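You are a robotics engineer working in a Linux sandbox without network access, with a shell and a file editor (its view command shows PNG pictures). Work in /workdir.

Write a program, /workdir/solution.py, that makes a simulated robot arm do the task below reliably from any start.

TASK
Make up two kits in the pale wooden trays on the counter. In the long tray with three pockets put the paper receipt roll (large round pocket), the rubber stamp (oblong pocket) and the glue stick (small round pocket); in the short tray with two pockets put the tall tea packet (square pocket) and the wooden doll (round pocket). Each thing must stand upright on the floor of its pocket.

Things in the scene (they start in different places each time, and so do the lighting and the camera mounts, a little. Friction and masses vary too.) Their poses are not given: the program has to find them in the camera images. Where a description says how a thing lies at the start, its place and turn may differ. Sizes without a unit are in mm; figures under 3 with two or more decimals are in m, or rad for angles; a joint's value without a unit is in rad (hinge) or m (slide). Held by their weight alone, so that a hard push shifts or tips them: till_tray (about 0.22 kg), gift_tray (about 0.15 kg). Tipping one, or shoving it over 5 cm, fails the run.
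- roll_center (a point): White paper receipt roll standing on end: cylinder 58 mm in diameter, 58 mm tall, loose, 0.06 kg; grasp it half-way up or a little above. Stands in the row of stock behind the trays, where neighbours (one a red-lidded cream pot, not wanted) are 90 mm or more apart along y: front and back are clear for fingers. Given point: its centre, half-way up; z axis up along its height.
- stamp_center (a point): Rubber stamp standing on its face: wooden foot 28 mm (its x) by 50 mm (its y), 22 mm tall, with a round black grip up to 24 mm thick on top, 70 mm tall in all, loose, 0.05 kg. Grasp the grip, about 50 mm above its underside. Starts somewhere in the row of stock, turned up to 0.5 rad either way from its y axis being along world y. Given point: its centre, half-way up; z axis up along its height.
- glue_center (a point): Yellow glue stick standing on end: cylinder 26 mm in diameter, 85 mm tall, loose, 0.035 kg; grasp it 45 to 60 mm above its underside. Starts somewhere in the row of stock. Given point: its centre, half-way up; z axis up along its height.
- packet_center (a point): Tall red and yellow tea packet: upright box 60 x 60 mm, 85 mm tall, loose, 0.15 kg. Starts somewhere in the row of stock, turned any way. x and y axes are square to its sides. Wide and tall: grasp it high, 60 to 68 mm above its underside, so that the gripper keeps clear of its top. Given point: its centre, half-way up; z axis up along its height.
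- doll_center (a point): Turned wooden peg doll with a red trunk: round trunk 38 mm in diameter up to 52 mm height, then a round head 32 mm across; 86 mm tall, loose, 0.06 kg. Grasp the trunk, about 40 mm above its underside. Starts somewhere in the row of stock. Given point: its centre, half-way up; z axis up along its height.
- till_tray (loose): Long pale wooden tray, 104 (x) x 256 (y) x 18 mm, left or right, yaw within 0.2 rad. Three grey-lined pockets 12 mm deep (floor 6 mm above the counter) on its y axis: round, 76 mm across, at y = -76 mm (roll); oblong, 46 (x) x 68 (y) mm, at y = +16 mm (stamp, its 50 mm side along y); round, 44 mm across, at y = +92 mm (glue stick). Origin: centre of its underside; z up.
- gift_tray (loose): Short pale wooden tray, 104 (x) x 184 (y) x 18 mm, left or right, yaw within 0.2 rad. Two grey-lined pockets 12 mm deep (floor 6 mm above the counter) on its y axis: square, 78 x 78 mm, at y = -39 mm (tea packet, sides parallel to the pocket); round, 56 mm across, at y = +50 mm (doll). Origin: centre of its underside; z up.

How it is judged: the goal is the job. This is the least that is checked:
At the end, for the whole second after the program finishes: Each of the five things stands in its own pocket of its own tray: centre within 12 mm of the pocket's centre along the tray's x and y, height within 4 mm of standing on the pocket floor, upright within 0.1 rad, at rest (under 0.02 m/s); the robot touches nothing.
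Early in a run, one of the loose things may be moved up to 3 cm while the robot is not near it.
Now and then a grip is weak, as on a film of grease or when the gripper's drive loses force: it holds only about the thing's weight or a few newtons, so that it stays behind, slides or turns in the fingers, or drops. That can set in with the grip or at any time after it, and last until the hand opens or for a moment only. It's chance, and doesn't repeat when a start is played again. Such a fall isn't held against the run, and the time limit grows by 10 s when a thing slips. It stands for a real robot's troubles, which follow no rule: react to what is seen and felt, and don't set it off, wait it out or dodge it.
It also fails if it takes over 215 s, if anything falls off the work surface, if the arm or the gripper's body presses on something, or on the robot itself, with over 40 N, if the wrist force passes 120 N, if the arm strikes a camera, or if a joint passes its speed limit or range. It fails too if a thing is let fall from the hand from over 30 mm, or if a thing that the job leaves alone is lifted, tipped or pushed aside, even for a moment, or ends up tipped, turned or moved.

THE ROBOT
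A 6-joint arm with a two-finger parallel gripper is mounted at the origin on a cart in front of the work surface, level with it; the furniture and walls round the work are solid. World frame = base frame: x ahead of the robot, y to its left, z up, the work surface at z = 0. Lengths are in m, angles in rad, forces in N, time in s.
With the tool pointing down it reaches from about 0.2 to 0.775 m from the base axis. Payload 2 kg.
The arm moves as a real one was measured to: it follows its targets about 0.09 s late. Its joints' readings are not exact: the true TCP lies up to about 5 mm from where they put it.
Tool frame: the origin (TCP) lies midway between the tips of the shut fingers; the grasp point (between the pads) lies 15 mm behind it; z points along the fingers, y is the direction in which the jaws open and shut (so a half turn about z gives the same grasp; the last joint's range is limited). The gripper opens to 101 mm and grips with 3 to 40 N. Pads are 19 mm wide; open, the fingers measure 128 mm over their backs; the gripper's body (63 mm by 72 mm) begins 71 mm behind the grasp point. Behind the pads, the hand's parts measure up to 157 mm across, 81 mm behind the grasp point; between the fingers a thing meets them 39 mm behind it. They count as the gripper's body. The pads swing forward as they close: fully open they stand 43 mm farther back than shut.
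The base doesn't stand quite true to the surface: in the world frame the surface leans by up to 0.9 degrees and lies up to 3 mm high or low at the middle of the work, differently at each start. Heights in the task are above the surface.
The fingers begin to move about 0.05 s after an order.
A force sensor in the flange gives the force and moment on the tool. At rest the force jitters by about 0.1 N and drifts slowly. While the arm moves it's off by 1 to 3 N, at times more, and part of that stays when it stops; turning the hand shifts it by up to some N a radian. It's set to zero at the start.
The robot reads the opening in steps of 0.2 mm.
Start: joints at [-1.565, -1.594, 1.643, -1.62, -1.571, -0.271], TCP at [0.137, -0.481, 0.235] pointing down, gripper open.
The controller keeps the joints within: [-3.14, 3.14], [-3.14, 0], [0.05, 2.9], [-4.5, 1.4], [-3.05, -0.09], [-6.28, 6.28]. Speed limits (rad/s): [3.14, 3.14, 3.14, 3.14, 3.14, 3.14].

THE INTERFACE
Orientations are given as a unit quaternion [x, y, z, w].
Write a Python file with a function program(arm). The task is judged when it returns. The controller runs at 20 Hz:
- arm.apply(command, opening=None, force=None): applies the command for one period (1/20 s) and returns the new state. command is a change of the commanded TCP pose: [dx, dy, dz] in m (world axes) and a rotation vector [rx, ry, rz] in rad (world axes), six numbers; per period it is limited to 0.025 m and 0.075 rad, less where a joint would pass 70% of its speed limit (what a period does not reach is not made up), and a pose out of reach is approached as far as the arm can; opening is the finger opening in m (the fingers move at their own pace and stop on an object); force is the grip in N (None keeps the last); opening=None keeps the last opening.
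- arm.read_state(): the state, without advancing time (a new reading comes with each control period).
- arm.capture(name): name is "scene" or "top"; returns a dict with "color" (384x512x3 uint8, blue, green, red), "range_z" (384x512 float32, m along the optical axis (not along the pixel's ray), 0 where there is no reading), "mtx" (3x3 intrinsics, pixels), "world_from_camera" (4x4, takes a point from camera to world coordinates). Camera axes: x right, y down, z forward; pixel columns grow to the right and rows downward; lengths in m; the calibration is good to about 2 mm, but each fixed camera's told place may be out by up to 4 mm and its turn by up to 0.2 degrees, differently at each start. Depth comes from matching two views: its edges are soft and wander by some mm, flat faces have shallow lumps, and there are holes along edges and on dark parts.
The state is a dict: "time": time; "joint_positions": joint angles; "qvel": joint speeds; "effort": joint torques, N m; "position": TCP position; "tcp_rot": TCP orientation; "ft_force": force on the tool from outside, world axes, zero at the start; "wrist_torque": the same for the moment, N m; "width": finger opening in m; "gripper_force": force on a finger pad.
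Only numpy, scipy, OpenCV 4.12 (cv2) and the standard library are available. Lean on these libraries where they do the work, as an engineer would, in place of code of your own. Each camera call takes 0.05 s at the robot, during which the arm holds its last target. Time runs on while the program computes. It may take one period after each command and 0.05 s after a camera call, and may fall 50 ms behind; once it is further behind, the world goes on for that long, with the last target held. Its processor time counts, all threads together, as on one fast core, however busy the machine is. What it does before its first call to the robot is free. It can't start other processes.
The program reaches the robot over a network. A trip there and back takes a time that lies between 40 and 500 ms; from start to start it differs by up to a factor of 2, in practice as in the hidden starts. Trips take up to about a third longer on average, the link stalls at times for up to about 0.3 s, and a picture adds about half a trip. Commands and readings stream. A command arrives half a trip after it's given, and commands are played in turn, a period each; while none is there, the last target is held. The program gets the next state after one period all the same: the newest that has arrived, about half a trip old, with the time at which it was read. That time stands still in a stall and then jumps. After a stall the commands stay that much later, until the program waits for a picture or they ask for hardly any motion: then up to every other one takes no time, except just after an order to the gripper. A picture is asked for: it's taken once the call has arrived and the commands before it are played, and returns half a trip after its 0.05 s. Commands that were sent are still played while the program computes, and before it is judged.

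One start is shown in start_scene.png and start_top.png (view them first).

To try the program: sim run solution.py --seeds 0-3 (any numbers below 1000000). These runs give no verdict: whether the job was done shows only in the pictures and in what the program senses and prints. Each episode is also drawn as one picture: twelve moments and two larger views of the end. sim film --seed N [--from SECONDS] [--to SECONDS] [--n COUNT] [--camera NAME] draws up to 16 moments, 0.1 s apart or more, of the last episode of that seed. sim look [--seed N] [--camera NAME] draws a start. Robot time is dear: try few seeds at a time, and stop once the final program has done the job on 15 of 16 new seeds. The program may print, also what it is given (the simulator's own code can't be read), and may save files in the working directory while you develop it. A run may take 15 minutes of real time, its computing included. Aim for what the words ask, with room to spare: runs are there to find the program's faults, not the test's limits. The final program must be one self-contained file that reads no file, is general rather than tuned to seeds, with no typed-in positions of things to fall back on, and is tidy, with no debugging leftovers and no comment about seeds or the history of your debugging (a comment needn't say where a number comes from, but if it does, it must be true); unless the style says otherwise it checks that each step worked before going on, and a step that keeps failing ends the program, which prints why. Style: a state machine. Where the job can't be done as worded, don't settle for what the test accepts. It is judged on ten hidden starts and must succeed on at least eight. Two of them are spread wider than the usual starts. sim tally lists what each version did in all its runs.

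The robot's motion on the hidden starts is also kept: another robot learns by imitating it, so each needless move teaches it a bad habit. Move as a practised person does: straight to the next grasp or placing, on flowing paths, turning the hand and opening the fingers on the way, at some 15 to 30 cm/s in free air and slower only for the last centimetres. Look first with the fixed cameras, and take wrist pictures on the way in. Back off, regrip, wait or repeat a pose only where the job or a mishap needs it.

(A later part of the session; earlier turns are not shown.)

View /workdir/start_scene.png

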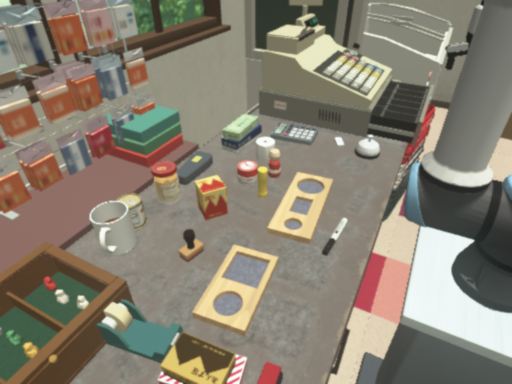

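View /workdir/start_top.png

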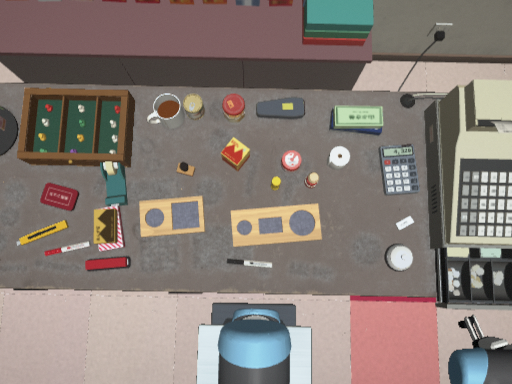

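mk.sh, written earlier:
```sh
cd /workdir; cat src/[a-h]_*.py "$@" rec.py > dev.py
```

```bash
cd /workdir; python3 - <<'E'
from ed import *
# models: hollows in solids
sub('b_models.py',
('''        self.hulls = [ConvexHull(corners) for corners in parts]
''','''        self.hulls = [ConvexHull(corners) for corners in parts]
        self.reliefs = list(parts)  # corner sets that are drawn in turn onto a height map
'''),
('''            inside = (self.skin''','''            self.reliefs.append(outline + [0, y * MM, POCKET_FLOOR])
            inside = (self.skin'''))
between('e_world.py','            for hull in shape.hulls:','        self.layers','''            layer = np.zeros_like(heights)
            reliefs = [moved(pose, corners) for corners in shape.reliefs]
            if not isinstance(shape, TrayShape):
                reliefs.sort(key=lambda corners: corners[:, 2].max())
            for corners in reliefs:
                cv2.fillConvexPoly(layer, cv2.convexHull(cells_of(corners)[:, ::-1].astype(np.int32)),
                                   corners[:, 2].max())
            np.maximum(heights, layer, out=heights)
''')
sub('e_world.py',
('''    def admits_arm(''','''    def height_at(self, points):
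        return self.layers[(-1, *cells_of(points).T)]

    def admits_arm('''),
("self.fixtures = self.clutter = self.map_clutter(top)","self.fixtures = self.clutter = self.map_clutter(top)"),
('''            if max(shares) > 0.7:
                self.lost.add(name)
            return False
''','''            if found.quality < GONE and max(shares) > 0.7:
                self.lost.add(name)
            return False
        self.lost.discard(name)
        self.seen_at[name] = self.robot.state["time"]
'''),
("        if name in TRAYS or shift > 3 * MM:","        if name in TRAYS or shift > 3 * MM or tilt_of(old) > STANDING:"),
)
between('e_world.py','    def update(','    def in_hand(','''    def update(self, views, without=None):
        for name in SHAPES:
            if name != without:
                self.track(name, views)
        if views[0].camera is self.cameras["top"]:
            self.clutter = np.maximum(self.fixtures, self.map_clutter(views[0], ceiling=0.12))

''')
between('e_world.py','    def in_hand(',None,'''    def in_hand(self, name, views):
        """The pose of the held thing, which may have slid down or turned between the pads."""
        thing, expected, tool = THINGS[name], self.poses[name], self.robot.tool
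        shape, blockers = thing.shape, self.blockers(name)
        views = [view for view in views if view.share_in_sight(shape, expected, blockers) > 0.25]
        if not views:
            log("in hand hidden")
            return expected
        pads = moved(tool, -(15 * MM + pad_setback(thing.width)) * UP)
        frame = pose_of(pads, np.arctan2(tool[1, 1], tool[0, 1]) * UP)  # x along the jaws, z up
        play = 0.0015 if len(views) == 1 else 0.005  # one view cannot tell height from distance
        firm = fit(shape, expected, views, np.array([0.003, play, play, 1e-5, 1e-5, 0.03]), blockers, frame)
        shift = moved(firm.pose, shape.centre) - moved(expected, shape.centre)
        log("in hand", name, firm, expected, len(views))
        displaced = len(views) == 1 and norm(shift[1:]) > 5 * MM
        if displaced or firm.quality < SURE:
            slides = np.outer(np.arange(-45, 11, 3) * MM, UP)
            turns = [about(pads, angle * frame[:3, 0]) @ expected for angle in np.arange(-0.9, 0.91, 0.15)]
            slid, swung = (
                best_of(fit(shape, start, views, np.array([0.003, play / 3, 0.01, swing, 1e-5, 0.03]), blockers, frame)
                        for _, start in scan(shape, poses, slides, views, keep))
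                for poses, swing, keep in (([expected], 1e-5, 1), (turns, 0.2, 2)))
            log("  slid", slid, expected, "swung", swung, expected)
            loose = simplest(slid, swung)
            if loose.quality > max(GOOD, firm.quality + (-0.04 if displaced else 0.05)):
                print(f"the {name} has shifted in the fingers")
                return loose.pose
        if firm.quality < GOOD:
            return expected
        return firm.pose if len(views) > 1 else pose_of(-shift[2] * UP) @ firm.pose

    def find(self, name, views):
        """Search the counter for a lost tray or thing; a thing may stand, lean or lie."""
        shape, blockers, fixtures = SHAPES[name], self.blockers(name), Terrain(self.fixtures, [])

        def allowed(points):
            return self.unclaimed(points) & (points[:, 2] > fixtures.height_at(points) + 5 * MM)

        if name in TRAYS:
            found = best_of(search(name, standing_poses(name), views[:1], self.unclaimed))
        else:
            fits = search(name, standing_poses(name), views, allowed, ANYHOW, blockers)
            for level in (0, 14 * MM):
                lying = [pose_of(level * UP) @ laid_down(shape, yaw) for yaw in np.arange(24) * np.pi / 12]
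                fits += search(name, lying, views, allowed, ANYHOW, blockers)
            for f in fits: log("  cand", name, f)
            found = best_of(f for f in fits if allowed(moved(f.pose, shape.skin)).mean() > 0.4
                            and moved(f.pose, shape.corners)[:, 2].min() > -6 * MM)
            if found.quality > GOOD:
                found = self.settle(name, found, views)
        log("found", name, found)
        if found.quality > (GOOD + SURE) / 2:
            self.poses[name] = found.pose
            self.lost.remove(name)

    def settle(self, name, found, views):
        """Set a nearly upright find square on its support; decide which end of a lying one is its top."""
        shape, blockers = SHAPES[name], self.blockers(name)
        centre, axis = moved(found.pose, shape.centre), found.pose[:3, 2]
        if tilt_of(found.pose) < 0.15:
            level = min((0, POCKET_FLOOR, TRAY_HEIGHT), key=lambda z: abs(z - found.pose[2, 3]))
            upright = pose_of(np.r_[centre[:2], level], yaw_of(found.pose) * UP)
            return simplest(fit(shape, upright, views, blockers=blockers), found)
        if tilt_of(found.pose) < STANDING:
            return found
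        end_for_end = about(centre, np.pi * found.pose[:3, 0]) @ found.pose
        ends = [fit(shape, start, views, ANYHOW, blockers, windows=(2, 1.5, 1, 0.7, 0.5, 0.5))
                for start in (found.pose, end_for_end)]
        log("  ends", *ends)
        if axis @ (centre - self.poses[name][:3, 3]) < 0:
            ends.reverse()  # where the ends look alike, the top has toppled away from where it was last
        return found._replace(pose=simplest(*ends).pose)


''')
sub('c_vision.py',("GOOD, SURE = 0.5, 0.72","GONE, GOOD, SURE = 0.4, 0.52, 0.72"),
("ANYHOW = ","STANDING = 0.6  # a thing tilted more than this counts as lying\nANYHOW = "),
('''    return [fit(shape, start, views, spread, blockers) for score, start in starts if score >= 0.7 * starts[0][0]]
''','''    fits = [fit(shape, start, views, spread, blockers) for score, start in starts if score >= 0.7 * starts[0][0]]
    return [found._replace(quality=found.quality * min(1, found.support / 60)) for found in fits]
'''))
between('f_plan.py','# grip: the tool','def pocket_goals','''# grip: the tool's pose in the thing's frame.  width: of the thing there.  goal: its pose when set down.
Plan = namedtuple("Plan", "grip width opening goal into_pocket")

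MAX_LEAN = np.radians(62)
APPROACH_GAP, RELEASE_GAP = 34 * MM, 22 * MM  # how much wider than the thing the fingers open


def grip_at(height, spin, pitch, width, roll=0.0):
    """The tool's pose in a thing's frame with the middle of the pads on its axis."""
    down = np.eye(4)
    down[:3, :3] = HAND_DOWN
    return (pose_of(height * UP, spin * UP) @ pose_of(rotvec=(pitch, 0, 0)) @ down
            @ pose_of((15 * MM + pad_setback(width)) * UP, roll * UP))


def grips_for(name, pose, terrain):
    """Pairs of grip and width by which the thing can be taken as it stands or lies."""
    thing = THINGS[name]
    shape, boxy = thing.shape, thing.symmetry == 4
    if tilt_of(pose) < STANDING:
        spins = np.arange(4) * np.pi / 2 if boxy else np.arange(24) * np.pi / 12 - yaw_of(pose)
        return [(grip_at(thing.grasp_height, spin, 0, thing.width), thing.width) for spin in spins]

    level = np.arctan2(pose[2, 1], pose[2, 0]) + np.pi / 2
    spins = (np.round(level / (np.pi / 2)) * np.pi / 2 if boxy else level) + np.array([0, np.pi])
    heights = thing.grasp_height + np.array([0] if name == "stamp" else [0, -10 * MM if boxy else 10 * MM])
    across = [(grip_at(height, spin, pitch, thing.width), thing.width)
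              for height, spin, pitch in lattice(heights, spins, np.radians(np.arange(-180, 180, 10)))]
    end_to_end = [(grip_at(shape.centre[2], spins[0], pitch, shape.height, roll), shape.height)
                  for pitch, roll in lattice(*[[-np.pi / 2, np.pi / 2]] * 2)]
    grips = []
    for grip, width in across + end_to_end:
        tool = pose @ grip
        if -tool[2, 2] < np.cos(MAX_LEAN) or abs(tool[2, 1]) > 0.4:
            continue
        # Draw back until the finger tips clear the ground and a wide thing stays out of the links.
        corners = moved(inverse(grip), shape.corners)
        deepest = corners[np.abs(corners[:, 1]) > 22 * MM, 2].min(initial=0)
        for back in np.arange(max(0, -deepest - pad_setback(width) - 37 * MM), 19 * MM, 3 * MM):
            drawn = grip @ pose_of(-back * UP)
            if room_for_hand(terrain, pose @ drawn, width, width + RELEASE_GAP) >= CELL:
                if back < 15 * MM + 9 * MM * np.hypot(*tool[:2, 2]) - 2 * MM:
                    grips.append((drawn, width))
                break
    return grips


def room_for_hand(terrain, tool, *openings):
    return min(terrain.clearance(tool[None], hand_points(round(min(opening, FULL_OPENING) / MM)), 3 * MM)[0]
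               for opening in openings)


''')
sub('f_plan.py',('''    heights = thing.grasp_height + np.array([0] if name == "stamp" else [0, -10 * MM if boxy else 10 * MM])
''','''    heights = {thing.grasp_height, min(thing.grasp_height + 10 * MM, shape.height - 17 * MM)}
'''),("lattice(heights, spins","lattice(sorted(heights), spins"))
between('f_plan.py','def pocket_goals','def plan_arc','''def pocket_goals(world, name, terrain):
    """The ways the thing fits its pocket; none while something else is in it."""
    thing, pocket = THINGS[name], world.pocket(name)
    if terrain.clearance(pocket[None], thing.shape.skin, -14 * MM)[0] < 0:
        return []
    count = thing.symmetry or 24
    first = 0 if thing.symmetry else yaw_of(world.poses[name]) - yaw_of(pocket)
    return [pocket @ pose_of(rotvec=(first + 2 * np.pi * k / count) * UP) for k in range(count)]


def staging_goals(world, name, terrain):
    """Free places nearby from which the next grasp can take a stray thing to its pocket."""
    shape, pose = SHAPES[name], world.poses[name]
    spots = lattice(np.arange(0.42, 0.65, 0.03), np.arange(-0.27, 0.28, 0.03), [0])
    around = lattice(*[np.arange(-40, 41, 20) * MM] * 2, [10 * MM])
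    spots = spots[terrain.clearance(np.array([pose_of(spot) for spot in spots]), around, 0) >= AMPLE]
    spots = spots[np.argsort(norm(spots - pose[:3, 3], axis=1))[:4]]
    if tilt_of(pose) < STANDING:
        return [pose_of(spot, yaw_of(pose) * UP) for spot in spots]
    spin = np.pi - np.arctan2(pose[2, 1], pose[2, 0])
    if THINGS[name].symmetry:
        spin = np.round(spin / (np.pi / 2)) * np.pi / 2
    return [pose_of(spot) @ laid_down(shape, yaw, spin) for spot in spots for yaw in (-1.3, -0.6, 0, 0.6, 1.3)]


def plan_transfer(world, name, goals_of):
    """The grasp and goal that need least turning and leave most room; None if there is none."""
    pose, terrain = world.poses[name], world.terrain(name)
    now = attitude_of(world.robot.tool)

    def crowding(tool, width, gap):
        room = room_for_hand(terrain, tool, width, width + gap)
        return 4 * (1 - room / AMPLE) ** 2 if room >= CELL and terrain.admits_arm(tool) else np.inf

    def awkwardness(attitude):
        return 0.6 * abs(attitude[2]) + 2 * norm(attitude[:2]) ** 2

    picks = []
    for grip, width in grips_for(name, pose, terrain):
        attitude = attitude_of(pose @ grip)
        cost, gap = min((crowding(pose @ grip, width, gap) + 0.4 * (gap < APPROACH_GAP), gap)
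                        for gap in (APPROACH_GAP, RELEASE_GAP))
        cost += 0.4 * norm(attitude - now) + awkwardness(attitude) + 1.5 * (width != THINGS[name].width)
        picks.append((cost, attitude, Plan(grip, width, min(width + gap, FULL_OPENING), None, goals_of is pocket_goals)))

    goals = goals_of(world, name, terrain)
    best_cost, best = np.inf, None
    for pick_cost, attitude, plan in sorted(picks, key=lambda pick: pick[0]):
        if pick_cost >= best_cost:
            break
        for goal in goals:
            tool = goal @ plan.grip
            if -tool[2, 2] < np.cos(MAX_LEAN):
                continue
            placing = attitude_of(tool)
            cost = pick_cost + 0.6 * norm(placing - attitude) + awkwardness(placing)
            if cost < best_cost:
                cost += crowding(tool, plan.width, RELEASE_GAP)
            if cost < best_cost:
                best_cost, best = cost, plan._replace(goal=goal)
    return best


''')
E
cat > src/g_job.py <<'E'
# ------------------------------------------------------------------ the state machine

GRIP_FORCE = 20.0
FINGER_SPEED = 0.12
SET_DOWN_GAP = 0.7 * MM
EARLY = 10.0  # until this time, a sighting is trusted only for the move that follows it
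DEADLINE = 205.0


class Job:
    """Each state is a method that acts, checks the outcome and returns the next state.

    choose -> reach -> grip -> carry -> aim -> lower -> release -> choose ... -> finish
    Mishaps lead through slipped, back_off or recover, and back to choose.
    """

    def __init__(self, arm):
        self.robot = Robot(arm)
        self.world = World(self.robot)
        self.tries = Counter()
        self.name = self.plan = None
        self.held = None  # the thing's pose in the tool frame
        self.held_width = 0.0
        self.last_felt = None  # the tool's pose when the pads last pressed on the thing
        self.regripped = self.lifted_again = False

    def run(self):
        state = self.choose
        while state:
            if self.robot.state["time"] > DEADLINE:
                raise Stuck("out of time")
            log("==", state.__name__, self.name, round(self.robot.state["time"], 2))
            state = state()

    # -- helpers

    @property
    def shape(self):
        return SHAPES[self.name]

    def attempt(self, step, limit):
        self.tries[step] += 1
        if self.tries[step] > limit:
            raise Stuck(f"failed {limit} times to {step}")

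    def bump_alarm(self, threshold):
        resting = self.robot.state["ft_force"].copy()
        return lambda: norm(self.robot.state["ft_force"] - resting) > threshold

    def dropped(self):
        robot = self.robot
        if robot.pad_force > 1 and robot.width > 5 * MM:
            self.last_felt = robot.counter_from_arm @ robot.reading()
            return False
        return robot.width < self.held_width - 4 * MM

    def travel(self, end, opening, alarm):
        robot = self.robot
        path = plan_arc(self.world.terrain(), robot.tool, end,
                        hand_points(round(robot.opening / MM)), hand_points(round(opening / MM)), headroom=15 * MM)
        return robot.follow(path, opening=opening, alarm=alarm)

    def open_hand(self, opening):
        self.robot.hold(opening=min(opening, FULL_OPENING))
        self.await_opening()

    def await_opening(self):
        if not self.robot.wait_until(lambda: self.robot.width > self.robot.opening - 6 * MM, timeout=3):
            raise Stuck("the gripper does not open")

    def placing(self):
        """The tool pose that sets the held thing onto its goal, turned as planned."""
        planned = self.plan.goal @ self.plan.grip
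        if not self.plan.into_pocket:
            return pose_of(2 * MM * UP) @ planned
        pocket, symmetry = self.world.pocket(self.name), THINGS[self.name].symmetry
        pose = planned @ self.held
        yaw = yaw_of(pose_of(rotvec=-lean_of(pose[:3, 2])) @ pose) - yaw_of(pocket)
        if symmetry:
            yaw = np.round(yaw * symmetry / (2 * np.pi)) * 2 * np.pi / symmetry
        return pocket @ pose_of(SET_DOWN_GAP * UP, yaw * UP) @ inverse(self.held)

    def hover(self):
        """Just high enough above the goal for the finger tips to clear the thing if it falls."""
        overlap = self.shape.height - THINGS[self.name].grasp_height + 17 * MM
        return pose_of(min(overlap, 48 * MM) * UP) @ self.placing()

    # -- states

    def choose(self):
        world = self.world
        if world.lost:
            return self.recover
        waiting = [name for name in THINGS if not world.seated(name)]
        if not waiting:
            return self.finish
        astray = [name for name in waiting if tilt_of(world.poses[name]) > 0.1 or world.poses[name][2, 3] > 4 * MM]
        stock = [name for name in waiting if name not in astray]
        for names, goals_of in ((astray, pocket_goals), (astray, staging_goals), (stock, pocket_goals)):
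            for self.name in best_order(world, names):
                self.plan = plan_transfer(world, self.name, goals_of)
                if self.plan:
                    log("plan", self.name, attitude_of(world.poses[self.name] @ self.plan.grip), attitude_of(self.plan.goal @ self.plan.grip), self.plan.width, self.plan.opening, self.plan.into_pocket)
                    return self.reach
        raise Stuck(f"no room to grasp and place: {', '.join(waiting)}")

    def reach(self):
        """Go to the grasp, with a look from just above it if the thing may have moved since it was seen."""
        robot, world = self.robot, self.world
        self.attempt(f"reach the {self.name}", 8)
        self.regripped = self.lifted_again = False
        bump, pose = self.bump_alarm(18), world.poses[self.name]
        grasp = pose @ self.plan.grip
        if world.seen_at[self.name] > min(robot.state["time"] - 1, EARLY):
            return self.grip if self.travel(grasp, self.plan.opening, bump) else self.back_off

        tips = moved(grasp, hand_points(round(self.plan.opening / MM)))[:, 2].min()
        above = pose_of((moved(pose, self.shape.corners)[:, 2].max() + 12 * MM - tips) * UP) @ grasp
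        if not self.travel(above, self.plan.opening, bump):
            return self.back_off
        robot.hold(2)
        world.update([world.look("scene")])
        if self.name in world.lost:
            return self.recover
        world.seen_at[self.name] = robot.state["time"]
        grasp = world.poses[self.name] @ self.plan.grip
        if norm((world.poses[self.name] - pose)[:3, 3]) > 6 * MM:
            self.plan = plan_transfer(world, self.name, pocket_goals if self.plan.into_pocket else staging_goals)
            return self.reach if self.plan else self.choose
        if room_for_hand(world.terrain(self.name), grasp, self.plan.opening) < 0:
            return self.choose
        return self.grip if robot.follow(line(robot.tool, grasp), alarm=bump) else self.back_off

    def grip(self):
        robot, world, shape = self.robot, self.world, self.shape
        robot.hold(round((robot.opening - self.plan.width) / FINGER_SPEED / PERIOD) + 1, opening=0.0, force=GRIP_FORCE)
        view = world.look("scene")
        robot.wait_until(lambda: robot.pad_force > 1 or robot.width < 3 * MM)
        log("gripped", robot.width, robot.pad_force, robot.state["ft_force"])
        if abs(robot.width - self.plan.width) > 8 * MM:
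            print(f"missed the {self.name}")
            return self.back_off

        # The jaws centre the thing, so its offset along them is an error in the hand's position.
        pose, jaws = robot.tool @ inverse(self.plan.grip), robot.tool[:3, 1] * [1, 1, 0]
        found = fit(shape, pose, [view], blockers=world.blockers(self.name))
        log("in grip", self.name, found, pose)
        if found.quality > GOOD and found.support > 15:
            error = jaws * (jaws @ (moved(found.pose, shape.centre) - moved(pose, shape.centre)))
            robot.counter_from_arm = pose_of(0.7 * error) @ robot.counter_from_arm
            pose = pose_of(error) @ pose
        world.poses[self.name] = pose
        self.held, self.held_width, self.last_felt = inverse(robot.tool) @ pose, robot.width, robot.tool
        world.update([view], without=self.name)

        robot.hold()
        if robot.pad_force < GRIP_FORCE / 2 and not self.regripped:
            print(f"weak grip on the {self.name}: gripping again")
            self.regripped = True
            self.plan = self.plan._replace(grip=inverse(self.held))
            self.open_hand(robot.width + 12 * MM)
            return self.grip
        return self.carry

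    def carry(self):
        robot, shape = self.robot, self.shape
        points = np.vstack([hand_points(round(robot.width / MM)),
                            moved(self.held, np.vstack([shape.corners, shape.skin[::4]]))])
        path = plan_arc(self.world.terrain(self.name), robot.tool, self.hover(), points)
        log("carry", path[:, 2, 3].max() - path[0, 2, 3])
        if not robot.follow(path, CARRY_SPEED, first_speed=0.05, last_speed=0.06, alarm=self.dropped):
            return self.slipped
        return self.aim if self.plan.into_pocket else self.lower

    def aim(self):
        """See where the pocket is now and how the thing sits in the hand."""
        robot, world, tray = self.robot, self.world, THINGS[self.name].tray
        robot.hold(2)
        leaning = norm(attitude_of(robot.tool)[:2]) > 0.3
        views = [world.look(camera) for camera in (("top", "scene") if leaning else ("scene",))]
        if self.dropped():
            return self.slipped
        stood, world.poses[self.name] = world.poses[self.name], robot.tool @ self.held
        world.track(tray, views)
        self.held = inverse(robot.tool) @ world.in_hand(self.name, views)
        world.poses[self.name] = stood
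        return self.lower

    def lower(self):
        robot, world = self.robot, self.world
        end, bump = self.placing(), self.bump_alarm(6)
        touched_at = []

        def alarm():
            if bump():
                touched_at.append((robot.counter_from_arm @ robot.reading())[2, 3])
            return bool(touched_at) or self.dropped()

        log("lower", (end - robot.tool)[:3, 3] / MM, turn_between(robot.tool, end))
        if robot.follow(descent(robot.tool, end), last_speed=0.02, alarm=alarm):
            robot.wait_until(lambda: alarm() or robot.lag() < 1 * MM)
        log("lowered", [z - end[2, 3] for z in touched_at], robot.state["ft_force"], robot.width, robot.pad_force)
        if self.dropped():
            return self.slipped
        if not (touched_at and touched_at[0] > end[2, 3] + 7 * MM and self.plan.into_pocket) or self.lifted_again:
            return self.release

        # It touched early: either it has slid down in the fingers, or it has caught on the rim.
        found = fit(self.shape, end @ self.held, [world.look("scene")], blockers=world.blockers(self.name))
        log("early", found, end @ self.held)
        if found.quality > GOOD and norm((found.pose - end @ self.held)[:3, 3]) < 7 * MM:
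            return self.release
        print(f"the {self.name} has caught on something: lifting it for another look")
        self.lifted_again = True
        return self.aim if robot.follow(line(robot.tool, self.hover()), alarm=self.dropped) else self.slipped

    def release(self):
        """Let go, and look over the stock while the fingers open."""
        robot, world = self.robot, self.world
        world.poses[self.name] = pose_of(-SET_DOWN_GAP * UP) @ self.placing() @ self.held
        world.seen_at[self.name] = -np.inf
        robot.hold(opening=min(self.plan.width + RELEASE_GAP, FULL_OPENING))
        view = world.look("top")
        self.await_opening()
        world.update([view], without=self.name)
        return self.choose

    def slipped(self):
        """See whether the thing has stayed where it stood or dropped into its pocket."""
        robot, world = self.robot, self.world
        robot.wait_until(lambda: robot.width < 5 * MM or robot.pad_force > 1, timeout=1)
        if robot.width > 5 * MM:
            print(f"the {self.name} has slid, but is still in the hand")
            self.held_width = robot.width
            return self.carry
        print(f"the {self.name} has slipped out of the hand")
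        robot.hold(opening=self.plan.opening)
        view = world.look("scene")
        self.await_opening()
        fell_from = self.last_felt @ self.held
        for world.poses[self.name] in (world.poses[self.name], self.placing() @ self.held):
            if norm((world.poses[self.name] - fell_from)[:2, 3]) < 40 * MM and world.track(self.name, [view]):
                world.update([view], without=self.name)
                return self.choose
        world.poses[self.name] = fell_from
        world.lost.add(self.name)
        return self.recover

    def back_off(self):
        """The hand has bumped into something or shut on nothing."""
        robot = self.robot
        robot.follow(line(robot.tool, pose_of(5 * MM * UP) @ robot.tool))
        self.open_hand(max(self.plan.opening, robot.width + 10 * MM))
        self.world.lost.add(self.name)
        return self.recover

    def recover(self):
        """Swing the arm out of the top camera's way and find everything that is lost."""
        robot, world = self.robot, self.world
        bearing = min(np.arctan2(world.poses[name][1, 3], world.poses[name][0, 3]) for name in world.lost)
        for swing, radius in ((0.55, 0.4), (1.2, 0.38), (np.pi, 0.38)):
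            heading = max(bearing - swing, -1.3)
            aside = tool_poses([(radius * np.cos(heading), radius * np.sin(heading), 0.16)], np.zeros((1, 3)))[0]
            if norm(aside - robot.tool) > 0.02:
                robot.follow(arc(robot.tool, aside, 0.16, 0.04, 0.08), last_speed=0.1)
            views = [world.look("top"), world.look("scene")]
            for name in [name for name in SHAPES if name in world.lost]:
                world.find(name, views)
            world.update(views)
            if not world.lost:
                for name in THINGS:
                    if tilt_of(world.poses[name]) > STANDING:
                        world.seen_at[name] = -np.inf  # it may still be rolling
                self.attempt("recover", 12)
                return self.choose
        raise Stuck(f"cannot find: {', '.join(sorted(world.lost))}")

    def finish(self):
        """Lift the hand clear and check every pocket."""
        robot, world = self.robot, self.world
        above = robot.tool.copy()
        above[2, 3] = max(above[2, 3], 0.13)
        robot.follow(line(robot.tool, above), last_speed=0.1)
        views = [world.look("top"), world.look("scene")]
        world.update(views)
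        log("end", *[x for n in THINGS for f in [fit(SHAPES[n], world.poses[n], views, blockers=world.blockers(n))] for x in (n, (inverse(world.pocket(n)) @ f.pose)[:2, 3] / MM, round(f.quality, 2))])
        world.lost |= {name for name in THINGS if world.seen_at[name] == -np.inf}
        if world.lost or not all(map(world.seated, THINGS)):
            return self.choose
        print("both kits are made up")
        return None


def program(arm):
    try:
        Job(arm).run()
    except Stuck as reason:
        print(f"stopped: {reason}")
E
python3 - <<'E'
from ed import *
sub('f_plan.py',("def next_thing(world, names):\n    \"\"\"First of the order that","def best_order(world, names):\n    \"\"\"The order that"),
("key=lambda order: first[order[0]] + sum(travel","key=lambda order: sum(first[name] for name in order[:1]) + sum(travel"),("combinations(order, 2)))[0]","combinations(order, 2)))"))
sub('d_robot.py',('''    def body(self):''','''    @property
    def pad_force(self):
        return self.state["gripper_force"]

    def body(self):'''))
sub('e_world.py',("            self.poses[name] = found.pose\n            self.lost.remove(name)","            self.poses[name], self.seen_at[name] = found.pose, self.robot.state[\"time\"]\n            self.lost.remove(name)"))
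s=open('t9.py').read().replace("plan_transfer(w,n)","plan_transfer(w,n,pocket_goals)");open('t9.py','w').write(s)
E
sed -i "s/if a\[0\]=='start' and/if a[0]=='  cand' and a[2].quality<.55 or a[0]=='start' and/" src/h_log.py
python3 t9.py | sed -E 's/\([^)]*\)//g' | head -12; sh mk.sh drop.py; sim run dev.py --seeds 5-6
```

```text
r26572300 till 0.97/0.00  gift 0.95/0.00  pack 0.80/0.37  roll 0.82/0.48  doll 0.79/0.32  glue 0.89/0.00  stam 0.85/0.34  t 1.38 
r26963079 till 0.96/0.00  gift 0.95/0.00  pack 0.90/0.35  roll 0.84/0.40  doll 0.79/0.25  glue 0.92/0.00  stam 0.75/0.48  t 1.05 
r27138414 till 0.96/0.00  gift 0.89/0.00  pack 0.83/0.36  roll 0.84/0.53  doll 0.81/0.00  glue 0.90/0.00  stam 0.84/0.33  t 1.41 
r27141555 till 0.97/0.00  gift 0.93/0.00  pack 0.84/0.33  roll 0.85/0.33  doll 0.79/0.23  glue 0.87/0.00  stam 0.73/0.00  t 0.97 
r27164850 till 0.96/0.00  gift 0.92/0.00  pack 0.89/0.41  roll 0.79/0.54  doll 0.83/0.28  glue 0.89/0.25  stam 0.77/0.38  t 1.49 
r27703233 till 0.97/0.00  gift 0.91/0.00  pack 0.77/0.44  roll 0.80/0.51  doll 0.88/0.23  glue 0.91/0.19  stam 0.79/0.32  t 1.16 
s27837694 till 0.95/0.00  gift 0.95/0.00  pack 0.76/0.40  roll 0.80/0.00  doll 0.84/0.22  glue 0.82/0.00  stam 0.80/0.36  t 1.34 
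s27838151 till 0.97/0.00  gift 0.96/0.00  pack 0.87/0.48  roll 0.80/0.56  doll 0.77/0.29  glue 0.88/0.00  stam 0.79/0.28  t 1.09 
s27840596 till 0.96/0.00  gift 0.96/0.00  pack 0.80/0.46  roll 0.81/0.27  doll 0.84/0.36  glue 0.87/0.00  stam 0.80/0.43  t 1.16 
s27841273 till 0.95/0.00  gift 0.95/0.00  pack 0.88/0.32  roll 0.83/0.51  doll 0.79/0.24  glue 0.89/0.13  stam 0.82/0.47  t 1.13 
s27847777 till 0.96/0.00  gift 0.96/0.00  pack 0.88/0.38  roll 0.88/0.41  doll 0.83/0.39  glue 0.89/0.00  stam 0.85/0.39  t 1.04 
s27848169 till 0.95/0.00  gift 0.95/0.00  pack 0.86/0.42  roll 0.82/0.00  doll 0.76/0.23  glue 0.86/0.38  stam 0.70/0.30  t 1.09 
seed 5: stopped at 118.78 s: the program stopped with an error, or used up its computing time (118.78 s, 5.65 s of it while the program computed)
  peaks (forces smoothed over 0.04 s; joint_speed as a share of its limit): {'wrist_N': 94.79, 'joint_speed': 0.59}
  printed:
    plan glue [-0. -0. -0.] [ 0. -0. -0.] 0.026 0.06 True
    == reach glue 0.92
    track glue q0.86 s65 at [711. -80.   0.] ax [-0.  0.  1.] yaw -0.11 d [ 19.3 -14.5  -0. ] r [-0.   -0.   -0.01] [1.]
    == reach glue 5.1
    == grip glue 6.04
    gripped 0.025 18.027 [1.138 0.079 1.588]
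    in grip glue q0.82 s33 at [715. -79.   0.] ax [0. 0. 1.] yaw -0.21 d [ 4.5  0.6 -0. ] r [-0.   0.  -0.1]
    carry 0.062
    DROP glue 0.45
    == slipped glue 8.98
    the glue has slipped out of the hand
    == recover glue 9.88
      cand glue q0.86 s142 at [510. 114.  13.] ax [ 0.92 -0.38  0.06] yaw 0.67
      cand glue q0.90 s126 at [588.  82.  18.] ax [-0.93  0.38 -0.03] yaw 1.10
      cand glue q0.65 s76 at [572.  90.  19.] ax [-0.93  0.35 -0.09] yaw 0.79
      cand glue q0.77 s114 at [514. 118.  25.] ax [ 0.88 -0.45 -0.15] yaw -2.61
      cand glue q0.86 s121 at [588.  81.  17.] ax [-0.92  0.4  -0.01] yaw 1.08
      cand glue q0.66 s90 at [574.  88.  19.] ax [-0.92  0.38 -0.04] yaw 1.05
      ends q0.78 s105 at [588.  82.  19.] ax [-0.92  0.39 -0.05] yaw 1.09 q0.77 s111 at [510. 114.  12.] ax [ 0.92 -0.38  0.09] yaw 0.92
    found glue q0.90 s126 at [588.  82.  19.] ax [-0.92  0.39 -0.05] yaw 1.09
    plan glue [-0.221 -0.533  1.178] [1.041 0.118 0.113] 0.026 0.06 True
    == reach glue 12.97
    == grip glue 16.93
    gripped 0.025 19.421 [-3.555 -0.794 -0.918]
    in grip glue q0.75 s40 at [587.  83.  19.] ax [-0.93  0.36 -0.05] yaw 1.12 d [ 0.2  0.8 -0. ] r [0.   0.   0.02]
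    carry 0.103
    == aim glue 20.97
    in hand glue q0.84 s90 at [439. 153.  50.] ax [-0.  0.  1.] yaw 1.10 d [ 1.6 -1.9 -3.3] r [ 0. -0. -0.] 2
    lowered [] [ 1.043 -5.526 -0.245] 0.025 19.248
    == release glue 23.42
    plan packet [-0.     0.    -0.452] [-0.    -0.    -0.123] 0.06 0.094 True
    == reach packet 24.04
    == grip packet 26.32
    gripped 0.06 23.341 [ 1.849 -0.228  1.91 ]
    in grip packet q0.73 s75 at [597. 271.   0.] ax [0. 0. 1.] yaw -0.42 d [ 2.6 -2.1 -0. ] r [0.   0.   0.03]
    carry 0.076
    DROP packet 0.24
    == slipped packet 29.02
    the packet has slipped out of the hand
    == recover packet 30.45
      cand packet q0.85 s197 at [599. 184.  32.] ax [-0.89  0.46 -0.03] yaw -1.21
      cand packet q0.85 s198 at [599. 184.  32.] ax [-0.89  0.46 -0.03] yaw -1.20
      ends q0.77 s166 at [599. 184.  32.] ax [-0.89  0.46 -0.03] yaw -1.19 q0.43 s166 at [522. 225.  29.] ax [ 0.89 -0.46  0.03] yaw -1.19
    found packet q0.85 s197 at [599. 184.  32.] ax [-0.89  0.46 -0.03] yaw -1.19
    plan packet [-0.359 -0.636  1.098] [ 0.867 -0.102 -0.117] 0.06 0.082 True
    == reach packet 32.88
    == grip packet 37.01
    gripped 0.06 21.339 [-3.72  -0.812 -0.473]
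    in grip packet q0.78 s52 at [600. 185.  32.] ax [-0.87  0.48 -0.03] yaw -1.22 d [ 1.2  0.9 -0. ] r [-0.    0.   -0.01]
    carry 0.1
    == aim packet 41.7
    in hand packet q0.78 s163 at [ 438. -302.   40.] ax [-0.  0.  1.] yaw 1.48 d [-3.4 -8.  -4.1] r [ 0.   -0.    0.03] 2
    lowered [] [ 0.251 -4.539  4.267] 0.06 21.567
    == release packet 44.08
    plan doll [0. 0. 0.] [-0. -0. -0.] 0.034 0.068 True
    == reach doll 44.73
    == grip doll 46.48
    gripped 0.033 18.245 [0.602 0.202 4.15 ]
    in grip doll q0.87 s42 at [ 568. -293.    0.] ax [0. 0. 1.] yaw 0.08 d [-2.  -0.2  0. ] r [-0.    0.    0.11]
    track packet q0.71 s106 at [ 442. -299.    6.] ax [-0.  0.  1.] yaw 1.44 d [ 0.8 -5.6 -0. ] r [ 0.    0.   -0.02] [1.]
    carry 0.087
    DROP doll 0.54
    == aim doll 49.02
    == slipped doll 49.69
    the doll has slipped out of the hand
    == recover doll 50.62
      cand doll q0.86 s144 at [ 529. -252.   16.] ax [ 0.99 -0.16  0.04] yaw 0.74
      ends q0.80 s120 at [ 529. -252.   17.] ax [ 0.99 -0.17  0.02] yaw -0.98 q0.34 s57 at [ 611. -273.   12.] ax [-0.95  0.31  0.07] yaw 2.61
    found doll q0.86 s144 at [ 529. -252.   17.] ax [ 0.99 -0.17  0.02] yaw -0.98
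    plan doll [0.11  0.671 1.409] [-0.869 -0.079  0.091] 0.034 0.068 True
    == reach doll 53.48
    == grip doll 58.08
    gripped 0.032 19.1 [ 1.429 -2.654  2.823]
    in grip doll q0.83 s41 at [ 528. -259.   17.] ax [ 0.99 -0.13  0.02] yaw -0.95 d [-0.8 -5.8  0. ] r [-0.   -0.   -0.03]
    carry 0.088
    == aim doll 62.12
    in hand doll q0.86 s46 at [ 452. -201.   51.] ax [-0.  0.  1.] yaw -1.50 d [ 0.9  3.3 -3.2] r [-0. -0. -0.] 2
    lowered [] [ 0.068  2.707 -3.528] 0.032 18.993
    == release doll 64.58
    plan roll [-0. -0.  0.] [-0. -0. -0.] 0.058 0.092 True
    == reach roll 65.2
    == grip roll 67.38
    gripped 0.057 21.279 [ 0.657 -0.416  2.554]
    in grip roll q0.75 s36 at [576. -99.  -0.] ax [-0.  0.  1.] yaw 0.06 d [0.7 0.9 0. ] r [-0.  -0.   0.1]
    carry 0.052
    DROP roll 0.65
    == aim roll 69.75
    in hand roll q0.25 s10 at [452. -15.  47.] ax [-0.01  0.    1.  ] yaw -0.04 d [-1.4 -1.6  2.1] r [ 0. -0.  0.] 1
      slid q0.60 s28 at [449. -14.   9.] ax [-0.01  0.    1.  ] yaw -0.04 d [ -4.2  -0.  -36.5] r [ 0.  0. -0.] swung q0.64 s29 at [452.  -6.   7.] ax [-0.01 -0.25  0.97] yaw -0.04 d [ -1.3   7.7 -38.6] r [ 0.25 -0.   -0.  ]
    the roll has shifted in the fingers
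    lowered [0.003] [ 1.351 -0.905  3.96 ] 0.042 13.826
    == release roll 71.03
    track packet q0.72 s81 at [ 442. -294.    6.] ax [-0.  0.  1.] yaw 1.46 d [ 0.3  5.3 -0. ] r [-0.    0.    0.02] [1.]
    plan stamp [-0. -0. -0.] [-0.    -0.     0.902] 0.024 0.058 True
    == reach stamp 71.92
    == grip stamp 73.46
    gripped 0.023 17.337 [1.485 0.139 1.686]
    in grip stamp q0.68 s43 at [654.  65.  -0.] ax [-0.  0.  1.] yaw -0.84 d [ 0.1 -0.7  0. ] r [-0.   -0.   -0.03]
    track packet q0.76 s85 at [ 442. -298.    6.] ax [-0.  0.  1.] yaw 1.45 d [-0.  -4.4 -0. ] r [ 0.    0.   -0.01] [0.815]
    track roll q0.59 s34 at [453. -11.   6.] ax [-0.  0.  1.] yaw 0.01 d [ 1.2  1.6 -0. ] r [-0.    0.    0.05] [1.]
    carry 0.048
    DROP stamp 0.74
    == aim stamp 76.27
    in hand stamp q0.13 s21 at [446.  78.  42.] ax [-0.  0.  1.] yaw 0.08 d [ 3.1 -0.5  2.8] r [ 0.    0.   -0.01] 1
      slid q0.18 s27 at [445.  81.  22.] ax [-0.  0.  1.] yaw 0.08 d [  1.9   2.3 -17.2] r [-0.  0. -0.] swung q0.52 s18 at [469.  66.  32.] ax [-0.42  0.34  0.84] yaw 0.17 d [ 25.6 -12.6  -8. ] r [-0.35 -0.44 -0.01]
    lowered [0.032] [-6.808  0.715 28.208] 0.02 21.648
    early q0.36 s24 at [436.  78.   7.] ax [-0.  0.  1.] yaw 0.10 d [-7.2 -1.6 -0. ] r [-0.   -0.    0.01]
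    the stamp has caught on something: lifting it for another look
    == aim stamp 78.73
    track till tray q0.68 s94 at [476.  40.   0.] ax [-0.  0.  1.] yaw -0.01 d [ 31.1 -23.6   0. ] r [ 0.  -0.  -0.1] [0.582]
    in hand stamp q0.06 s31 at [452.  81.  44.] ax [-0.  0.  1.] yaw 0.10 d [8.1 1.5 4.7] r [-0.   -0.    0.01] 1
      slid q0.38 s41 at [440.  75.  -5.] ax [-0.  0.  1.] yaw 0.05 d [ -3.8  -4.6 -44.5] r [ 0.    0.   -0.03] swung q0.34 s35 at [436.  84.   1.] ax [ 0.13 -0.1   0.99] yaw 0.08 d [ -7.8   5.2 -38.2] r [ 0.1   0.13 -0.01]
    lowered [0.02] [-2.668 -0.227  4.867] 0.018 17.57
    == release stamp 80.28
    track roll q0.81 s49 at [495. -48.   6.] ax [-0.  0.  1.] yaw 0.02 d [ 43.2 -35.7   0. ] r [ 0.   -0.    0.06] [0.98]
    track glue q0.00 s7 at [439. 145.   6.] ax [-0.  0.  1.] yaw 1.08 d [  1.8 -12.3   0. ] r [ 0.   -0.   -0.02] [1.]
    == recover stamp 80.92
      cand glue q0.86 s110 at [528. 123.   6.] ax [-0.01  0.01  1.  ] yaw -0.10
    found glue q0.85 s108 at [528. 124.   6.] ax [-0.  0.  1.] yaw -0.03
    track till tray q0.66 s188 at [514.  30.   0.] ax [-0.  0.  1.] yaw -0.15 d [37.6 -9.6  0. ] r [-0.   -0.   -0.14] [0.754 0.738]
    track roll q0.00 s0 at [508. -54.  -4.] ax [-0.11  0.18  0.98] yaw -0.07 d [12.9 -5.8 -9.6] r [-0.18 -0.12 -0.1 ] [1.    0.975]
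    track stamp q0.34 s63 at [474.  55.   6.] ax [-0.  0.  1.] yaw -0.07 d [-1.9 -1.1  0. ] r [ 0.   -0.   -0.06] [1. 1.]
      cand roll q0.68 s62 at [507. -54.  -5.] ax [-0.14  0.16  0.98] yaw 0.10
      cand roll q0.61 s70 at [489. -51.  -9.] ax [-0.1   0.11  0.99] yaw -0.05
      cand roll q0.89 s132 at [524. -58.  35.] ax [-0.96  0.27 -0.05] yaw 0.76
      cand roll q0.88 s132 at [467. -42.  32.] ax [ 0.96 -0.27  0.05] yaw 0.76
      cand roll q0.70 s80 at [512. -21.  27.] ax [-0.53 -0.85 -0.03] yaw 2.48
      cand roll q0.68 s87 at [474. -63.  28.] ax [0.71 0.69 0.17] yaw 0.57
      cand roll q0.89 s133 at [523. -57.  35.] ax [-0.96  0.28 -0.03] yaw 1.03
      cand roll q0.89 s133 at [466. -40.  34.] ax [ 0.96 -0.28  0.03] yaw 1.03
      ends q0.79 s102 at [524. -58.  36.] ax [-0.96  0.27 -0.07] yaw 0.78 q0.78 s102 at [468. -42.  31.] ax [ 0.96 -0.27  0.07] yaw 0.78
    found roll q0.89 s132 at [468. -42.  31.] ax [ 0.96 -0.27  0.07] yaw 0.78
      cand stamp q0.66 s61 at [ 419. -227.   15.] ax [ 0.08 -0.94 -0.32] yaw 1.18Traceback (most recent call last):
      File "/workdir/dev.py", line 1423, in program
        f='data/r%d.pkl'%(_tm.time_ns()//10**6%10**8); _pk.dump(r.log,open(f,'wb')); print('LOG',f)
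                                                       ~~~~~~~~^^^^^^^^^^^^^^^^^^^^
    OSError: [Errno 27] File too large
    
      cand stamp q0.75 s168 at [541.  39.  33.] ax [-0.99  0.08 -0.06] yaw -0.44
      ends q0.68 s136 at [541.  39.  33.] ax [-0.99  0.08 -0.07] yaw -0.37 q0.24 s56 at [475.  38.  20.] ax [0.97 0.09 0.24] yaw -0.24
    found stamp q0.75 s168 at [541.  39.  33.] ax [-0.99  0.08 -0.07] yaw -0.37
    track till tray q0.91 s302 at [510.  31.   0.] ax [-0.  0.  1.] yaw -0.19 d [-3.7  0.7 -0. ] r [-0.   -0.   -0.04] [0.758 0.586]
    plan roll [0.225 0.767 1.285] [-0.694 -0.078  0.112] 0.058 0.08 True
    == reach roll 86.93
    == grip roll 91.72
    gripped 0.057 20.491 [ 2.134 -3.327  2.732]
    in grip roll q0.81 s54 at [467. -42.  31.] ax [ 0.96 -0.28  0.07] yaw 0.76 d [-0.4 -0.4  0. ] r [ 0.    0.   -0.01]
    carry 0.054
    == aim roll 95.67
    in hand roll q0.86 s60 at [495. -38.  41.] ax [-0.  0.  1.] yaw -1.33 d [-0.1  5.8 -3.1] r [ 0. -0. -0.] 2
    lowered [] [-0.221  2.568  0.194] 0.057 21.281
    == release roll 98.28
    track packet q0.73 s77 at [ 442. -294.    6.] ax [-0.  0.  1.] yaw 1.46 d [ 0.2  4.5 -0. ] r [-0.    0.    0.01] [1.]
    plan stamp [-0.005 -0.072  1.499] [-0.006 -0.021 -0.271] 0.024 0.046 False
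    == reach stamp 98.87
    == grip stamp 101.29
    gripped 0.023 17.211 [-3.301 -2.368  2.635]
    in grip stamp q0.53 s50 at [542.  41.  33.] ax [-1.    0.06 -0.07] yaw -0.35 d [0.4 2.1 0. ] r [ 0.   -0.    0.02]
    track packet q0.76 s90 at [ 442. -298.    6.] ax [-0.  0.  1.] yaw 1.45 d [-0.2 -4.  -0. ] r [ 0.    0.   -0.01] [0.864]
    carry 0.03
    lowered [] [ 1.065 -0.067  0.398] 0.023 17.798
    == release stamp 106.17
    track roll q0.86 s51 at [494. -40.   6.] ax [-0.  0.  1.] yaw -1.38 d [-0.6  4.4  0. ] r [-0.   -0.   -0.04] [1.]
    plan stamp [-0.673  0.187 -0.271] [0.167 0.856 1.378] 0.024 0.058 True
    == reach stamp 106.75
    track stamp q0.57 s43 at [619. -59.  15.] ax [ 0.27  0.96 -0.  ] yaw -1.63 d [-2.5  4.7  0. ] r [-0.  0. -0.] [0.617]
    == grip stamp 109.62
    gripped 0.023 17.251 [2.045 3.246 0.008]
    in grip stamp q0.56 s55 at [619. -60.  15.] ax [ 0.19  0.98 -0.  ] yaw -1.57 d [ 0.2 -0.5  0. ] r [-0.    0.    0.08]
    carry 0.085
    == aim stamp 113.74
    in hand stamp q0.69 s98 at [516.  48.  32.] ax [-0.  0.  1.] yaw 2.96 d [ 3.1  1.9 -7.5] r [-0.   -0.    0.01] 2
      slid q0.72 s105 at [516.  48.  31.] ax [-0.  0.  1.] yaw 2.95 d [ 3.4  1.8 -8.7] r [-0. -0. -0.] swung q0.76 s112 at [519.  47.  30.] ax [-0.09  0.02  1.  ] yaw 2.96 d [ 6.   0.9 -9.3] r [-0.02 -0.09  0.01]
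    lowered [] [ 3.847 -2.562  5.227] 0.022 17.992
    == release stamp 116.1
    == finish stamp 116.78
    end packet [ 1.133 -1.432] 0.77 roll [-1.99   3.451] 0.75 doll [-0.267  4.277] 0.81 glue [0.239 2.526] 0.84 stamp [1.636 1.644] 0.8
    both kits are made up
seed 6: stopped at 108.55 s: the program stopped with an error, or used up its computing time (108.55 s, 4.98 s of it while the program computed)
  peaks (forces smoothed over 0.04 s; joint_speed as a share of its limit): {'wrist_N': 36.56, 'joint_speed': 0.54}
  printed:
    plan roll [-0.    -0.    -0.262] [ 0.    -0.    -0.262] 0.058 0.092 True
    == reach roll 0.95
    == grip roll 5.29
    gripped 0.057 21.273 [ 1.563 -0.834  3.25 ]
    in grip roll q0.74 s31 at [ 568. -208.   -0.] ax [0. 0. 1.] yaw -0.11 d [2.5 0.7 0. ] r [-0.    0.   -0.05]
    carry 0.052
    DROP roll 0.76
    == aim roll 7.57
    == slipped roll 8.37
    the roll has slid, but is still in the hand
    carry 0.03
    == slipped roll 8.47
    the roll has slipped out of the hand
    == recover roll 9.66
      cand roll q0.87 s138 at [ 447. -225.    6.] ax [0.02 0.03 1.  ] yaw 0.06
      cand roll q0.73 s82 at [ 452. -235.   -1.] ax [-0.02  0.02  1.  ] yaw 0.20
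      cand roll q0.68 s70 at [ 422. -237.   20.] ax [0.96 0.27 0.01] yaw -1.06
      cand roll q0.70 s77 at [ 480. -216.   34.] ax [-0.98 -0.17 -0.11] yaw 0.67
      cand roll q0.74 s105 at [ 442. -193.   37.] ax [ 0.24 -0.97  0.02] yaw 0.16
      cand roll q0.70 s105 at [ 456. -250.   38.] ax [-0.24  0.97 -0.02] yaw 0.16
      cand roll q0.71 s105 at [ 442. -191.   38.] ax [ 0.23 -0.97  0.02] yaw -0.70
      cand roll q0.64 s101 at [ 455. -243.   42.] ax [-0.25  0.97 -0.  ] yaw 0.23
      cand roll q0.69 s94 at [ 421. -228.   33.] ax [0.97 0.24 0.04] yaw -1.22
      cand roll q0.71 s88 at [ 478. -220.   28.] ax [-0.95 -0.3   0.03] yaw 1.99
    found roll q0.87 s140 at [ 448. -223.    6.] ax [0. 0. 1.] yaw -0.01
    plan doll [-0.  0.  0.] [-0. -0. -0.] 0.034 0.068 True
    == reach doll 12.87
    == grip doll 15.83
    gripped 0.031 18.23 [ 0.363 -0.294  3.921]
    in grip doll q0.81 s41 at [626. -78.  -0.] ax [0. 0. 1.] yaw 0.16 d [1.5 0.4 0. ] r [-0.    0.   -0.03]
    carry 0.075
    DROP doll 0.67
    == slipped doll 19.76
    the doll has slipped out of the hand
    == recover doll 20.91
      cand doll q0.80 s87 at [449. 191.  -2.] ax [-0.02  0.    1.  ] yaw 0.11
    found doll q0.82 s83 at [447. 191.  -0.] ax [-0.  0.  1.] yaw 0.15
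    plan doll [-0.    -0.    -1.047] [-0.    -0.    -0.262] 0.034 0.068 True
    == reach doll 24.25
    == grip doll 26.99
    gripped 0.032 17.344 [ 0.552 -4.082  5.581]
    in grip doll q0.53 s22 at [447. 192.  -0.] ax [0. 0. 1.] yaw 0.33 d [-0.3  1.  -0. ] r [-0.    0.    0.17]
    carry 0.063
    == aim doll 29.68
    in hand doll q0.82 s32 at [354. 288.  54.] ax [-0.  0.  1.] yaw 0.94 d [ 2.   0.1 -0.3] r [-0.  0.  0.] 1
    lowered [] [ 0.744 -1.324 -0.41 ] 0.032 18.178
    == release doll 31.76
    plan stamp [ 0. -0. -0.] [-0.    -0.    -0.281] 0.024 0.058 True
    == reach stamp 32.48
    == grip stamp 34.15
    gripped 0.023 17.039 [-1.369 -0.856  4.137]
    in grip stamp q0.75 s58 at [482. 208.  -0.] ax [-0. -0.  1.] yaw 0.30 d [ 1.9  0.7 -0. ] r [-0.   -0.    0.05]
    carry 0.048
    DROP stamp 0.64
    == aim stamp 37.39
    == slipped stamp 38.15
    the stamp has slipped out of the hand
    == recover stamp 39.08
      cand stamp q0.71 s126 at [450. -45.  13.] ax [-0.65 -0.7   0.29] yaw -2.24
      cand stamp q0.74 s120 at [450. -41.  34.] ax [-0.65 -0.75 -0.08] yaw 0.39
      ends q0.66 s106 at [449. -41.  35.] ax [-0.64 -0.76 -0.09] yaw 0.33 q0.14 s55 at [407. -95.  31.] ax [0.61 0.78 0.09] yaw 1.66
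    found stamp q0.74 s120 at [449. -41.  35.] ax [-0.64 -0.76 -0.09] yaw 0.33
    plan stamp [ 0.6   -0.508 -0.703] [ 0.068  0.87  -1.649] 0.024 0.058 True
    == reach stamp 41.67
    track stamp q0.61 s55 at [449. -41.  35.] ax [-0.65 -0.76 -0.09] yaw 0.33 d [-0.2  0.1  0. ] r [ 0. -0. -0.] [1.]
    == grip stamp 45.49
    gripped 0.023 3.031 [ 1.754 -2.343  2.784]
    in grip stamp q0.57 s41 at [450. -40.  35.] ax [-0.62 -0.78 -0.09] yaw 0.36 d [0.5 1.  0. ] r [ 0.   -0.    0.03]
    weak grip on the stamp: gripping again
    == grip stamp 47.05
    gripped 0.021 17.296 [ 1.773 -2.583  3.483]
    in grip stamp q0.58 s43 at [449. -39.  35.] ax [-0.61 -0.78 -0.09] yaw 0.37 d [-0.2  2.1  0. ] r [ 0.   -0.    0.04]
    carry 0.069
    == aim stamp 50.7
    in hand stamp q0.59 s80 at [ 450. -128.   43.] ax [-0.  0.  1.] yaw 3.09 d [-3.4 -0.4  3.4] r [-0.   -0.   -0.02] 2
      slid q0.57 s78 at [ 451. -128.   42.] ax [-0.  0.  1.] yaw 3.10 d [-2.7 -0.8  2.9] r [-0.    0.   -0.02] swung q0.62 s110 at [ 440. -125.   43.] ax [ 0.14 -0.02  0.99] yaw 3.08 d [-14.1   2.1   3.7] r [ 0.02  0.14 -0.03]
    lowered [0.011] [ 3.732 -4.612  7.21 ] 0.021 19.321
    early q0.60 s52 at [ 451. -129.    7.] ax [-0.  0.  1.] yaw -3.00 d [-3.4 -1.9  0. ] r [ 0.   -0.    0.17]
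    == release stamp 53.81
    track till tray q0.86 s111 at [ 442. -144.   -0.] ax [-0.  0.  1.] yaw -0.01 d [-11.9  -0.5  -0. ] r [ 0.   -0.    0.01] [0.454]
    plan stamp [-0. -0. -0.] [-0.    -0.     0.009] 0.024 0.058 True
    == reach stamp 54.47
    track roll q0.70 s33 at [ 439. -223.    6.] ax [0. 0. 1.] yaw -0.16 d [-9.6 -0.7 -0. ] r [-0.   -0.   -0.15] [0.641]
    track stamp q0.44 s44 at [ 484. -151.    6.] ax [-0.  0.  1.] yaw -2.83 d [ 29.8 -24.1   0. ] r [ 0.   -0.    0.34] [1.]
    == grip stamp 58.46
    gripped 0.0 0.0 [ 0.81  -0.388  0.249]
    missed the stamp
    == back_off stamp 59.53
    == recover stamp 60.78
      cand stamp q0.60 s121 at [ 442. -135.   12.] ax [ 0.83 -0.47  0.29] yaw -1.06
      cand stamp q0.82 s154 at [ 440. -131.   33.] ax [ 0.85 -0.52 -0.07] yaw 2.43
      ends q0.74 s123 at [ 440. -131.   34.] ax [ 0.85 -0.52 -0.07] yaw 2.65 q0.07 s62 at [ 497. -169.   36.] ax [-0.82  0.54 -0.18] yaw 0.27
    found stamp q0.82 s154 at [ 440. -131.   34.] ax [ 0.85 -0.52 -0.07] yaw 2.65
    plan stamp [0.4   0.66  1.026] [ 0.008  0.873 -1.58 ] 0.024 0.046 True
    == reach stamp 63.83
    == grip stamp 68.11
    gripped 0.023 2.41 [-2.513 -0.079  3.218]
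    in grip stamp q0.74 s66 at [ 440. -130.   34.] ax [ 0.83 -0.56 -0.07] yaw 2.60 d [-0.4  0.7 -0. ] r [ 0.    0.   -0.04]
    weak grip on the stamp: gripping again
    == grip stamp 69.77
    gripped 0.021 17.292 [-2.896  0.144  3.139]
    in grip stamp q0.73 s67 at [ 439. -130.   34.] ax [ 0.83 -0.55 -0.07] yaw 2.61 d [-0.4  1.6 -0. ] r [ 0.   -0.   -0.03]
    carry 0.07
    == aim stamp 74.46
    in hand stamp q0.79 s111 at [ 437. -126.   43.] ax [-0.  0.  1.] yaw 3.13 d [-4.9  0.9  3.4] r [-0. -0.  0.] 2
    lowered [] [-0.636 -5.845 -1.788] 0.021 17.478
    == release stamp 77.03
    plan glue [-0. -0.  0.] [-0. -0. -0.] 0.026 0.06 True
    == reach glue 77.79
    == grip glue 80.42
    gripped 0.025 9.283 [ 0.998 -0.058  0.148]
    in grip glue q0.89 s44 at [710. -17.  -0.] ax [0. 0. 1.] yaw 0.03 d [ 0.1 -0.3 -0. ] r [-0.    0.    0.01]
    weak grip on the glue: gripping again
    == grip glue 82.11
    gripped 0.025 18.509 [ 1.015 -0.392  1.573]
    in grip glue q0.89 s44 at [710. -17.  -0.] ax [0. 0. 1.] yaw 0.04 d [ 0.  -0.3 -0. ] r [-0.    0.    0.02]
    carry 0.062
    DROP glue 0.83
    == aim glue 84.87
    == slipped glue 85.63
    the glue has slipped out of the hand
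    == recover glue 86.57
      cand glue q0.66 s92 at [333. -64.  14.] ax [1.   0.08 0.01] yaw -1.46
      cand glue q0.70 s99 at [417. -57.  17.] ax [-1.   -0.07  0.06] yaw 2.18
      cand glue q0.55 s89 at [336. -58.  19.] ax [ 0.94 -0.33 -0.03] yaw 2.33
      cand glue q0.85 s105 at [334. -63.  16.] ax [0.96 0.07 0.26] yaw -1.06
      cand glue q0.87 s120 at [416. -56.  39.] ax [-0.96 -0.09 -0.28] yaw 0.02
      cand glue q0.56 s74 at [355. -62.  21.] ax [0.95 0.08 0.29] yaw 0.36
      ends q0.83 s108 at [415. -57.  39.] ax [-0.95 -0.07 -0.3 ] yaw -0.08 q0.78 s94 at [335. -63.  14.] ax [0.95 0.08 0.29] yaw 0.03
    found glue q0.87 s120 at [415. -57.  39.] ax [-0.95 -0.07 -0.3 ] yaw -0.08
    plan packet [ 0.    -0.     0.918] [-0.    -0.     0.191] 0.06 0.094 True
    == reach packet 89.38
    == grip packet 91.97
    gripped 0.06 24.007 [-2.421  0.82   2.327]
    in grip packet q0.90 s83 at [ 675. -159.    0.] ax [-0. -0.  1.] yaw -0.73 d [ 0.2 -0.6  0. ] r [-0.    0.   -0.07]
    carry 0.052
    DROP packet 0.34
    == slipped packet 95.01
    the packet has slipped out of the hand
    == recover packet 96.47
      cand packet q0.83 s185 at [567. -39.  -1.] ax [-0.04  0.02  1.  ] yaw -0.82
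      cand packet q0.84 s182 at [565. -35.  -0.] ax [-0.02 -0.02  1.  ] yaw 0.74
      cand packet q0.56 s143 at [543. -13.  54.] ax [ 0.62 -0.77 -0.14] yaw 1.95
    found packet q0.82 s184 at [564. -37.  -0.] ax [-0. -0.  1.] yaw 0.76
    plan packet [ 0.    -0.     0.761] [-0.    -0.     0.191] 0.06 0.094 True
    == reach packet 99.9
    == grip packet 102.43
    gripped 0.06 22.229 [-1.258  1.029  3.277]
    in grip packet q0.83 s85 at [564. -36.  -0.] ax [-0. -0.  1.] yaw 0.73 d [0.  0.4 0. ] r [ 0.   -0.   -0.03]
    carry 0.052
    == aim packet 105.62
    in hand packet q0.82 s71 at [369. 201.  43.] ax [-0.  0.  1.] yaw 0.18 d [ 0.1  0.8 -0.6] r [ 0.   -0.   -0.01] 1
    lowered [] [-0.015 -0.069 -1.406] 0.06 Traceback (most recent call last):
      File "/workdir/dev.py", line 1423, in program
        f='data/r%d.pkl'%(_tm.time_ns()//10**6%10**8); _pk.dump(r.log,open(f,'wb')); print('LOG',f)
                                                       ~~~~~~~~^^^^^^^^^^^^^^^^^^^^
    OSError: [Errno 27] File too large
    22.072
    == release packet 107.65
    stopped: no room to grasp and place: glue
seed 5 drawn, picture: /workdir/pics/film_35_5.png
seed 6 drawn, picture: /workdir/pics/film_35_6.png
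2 run
```

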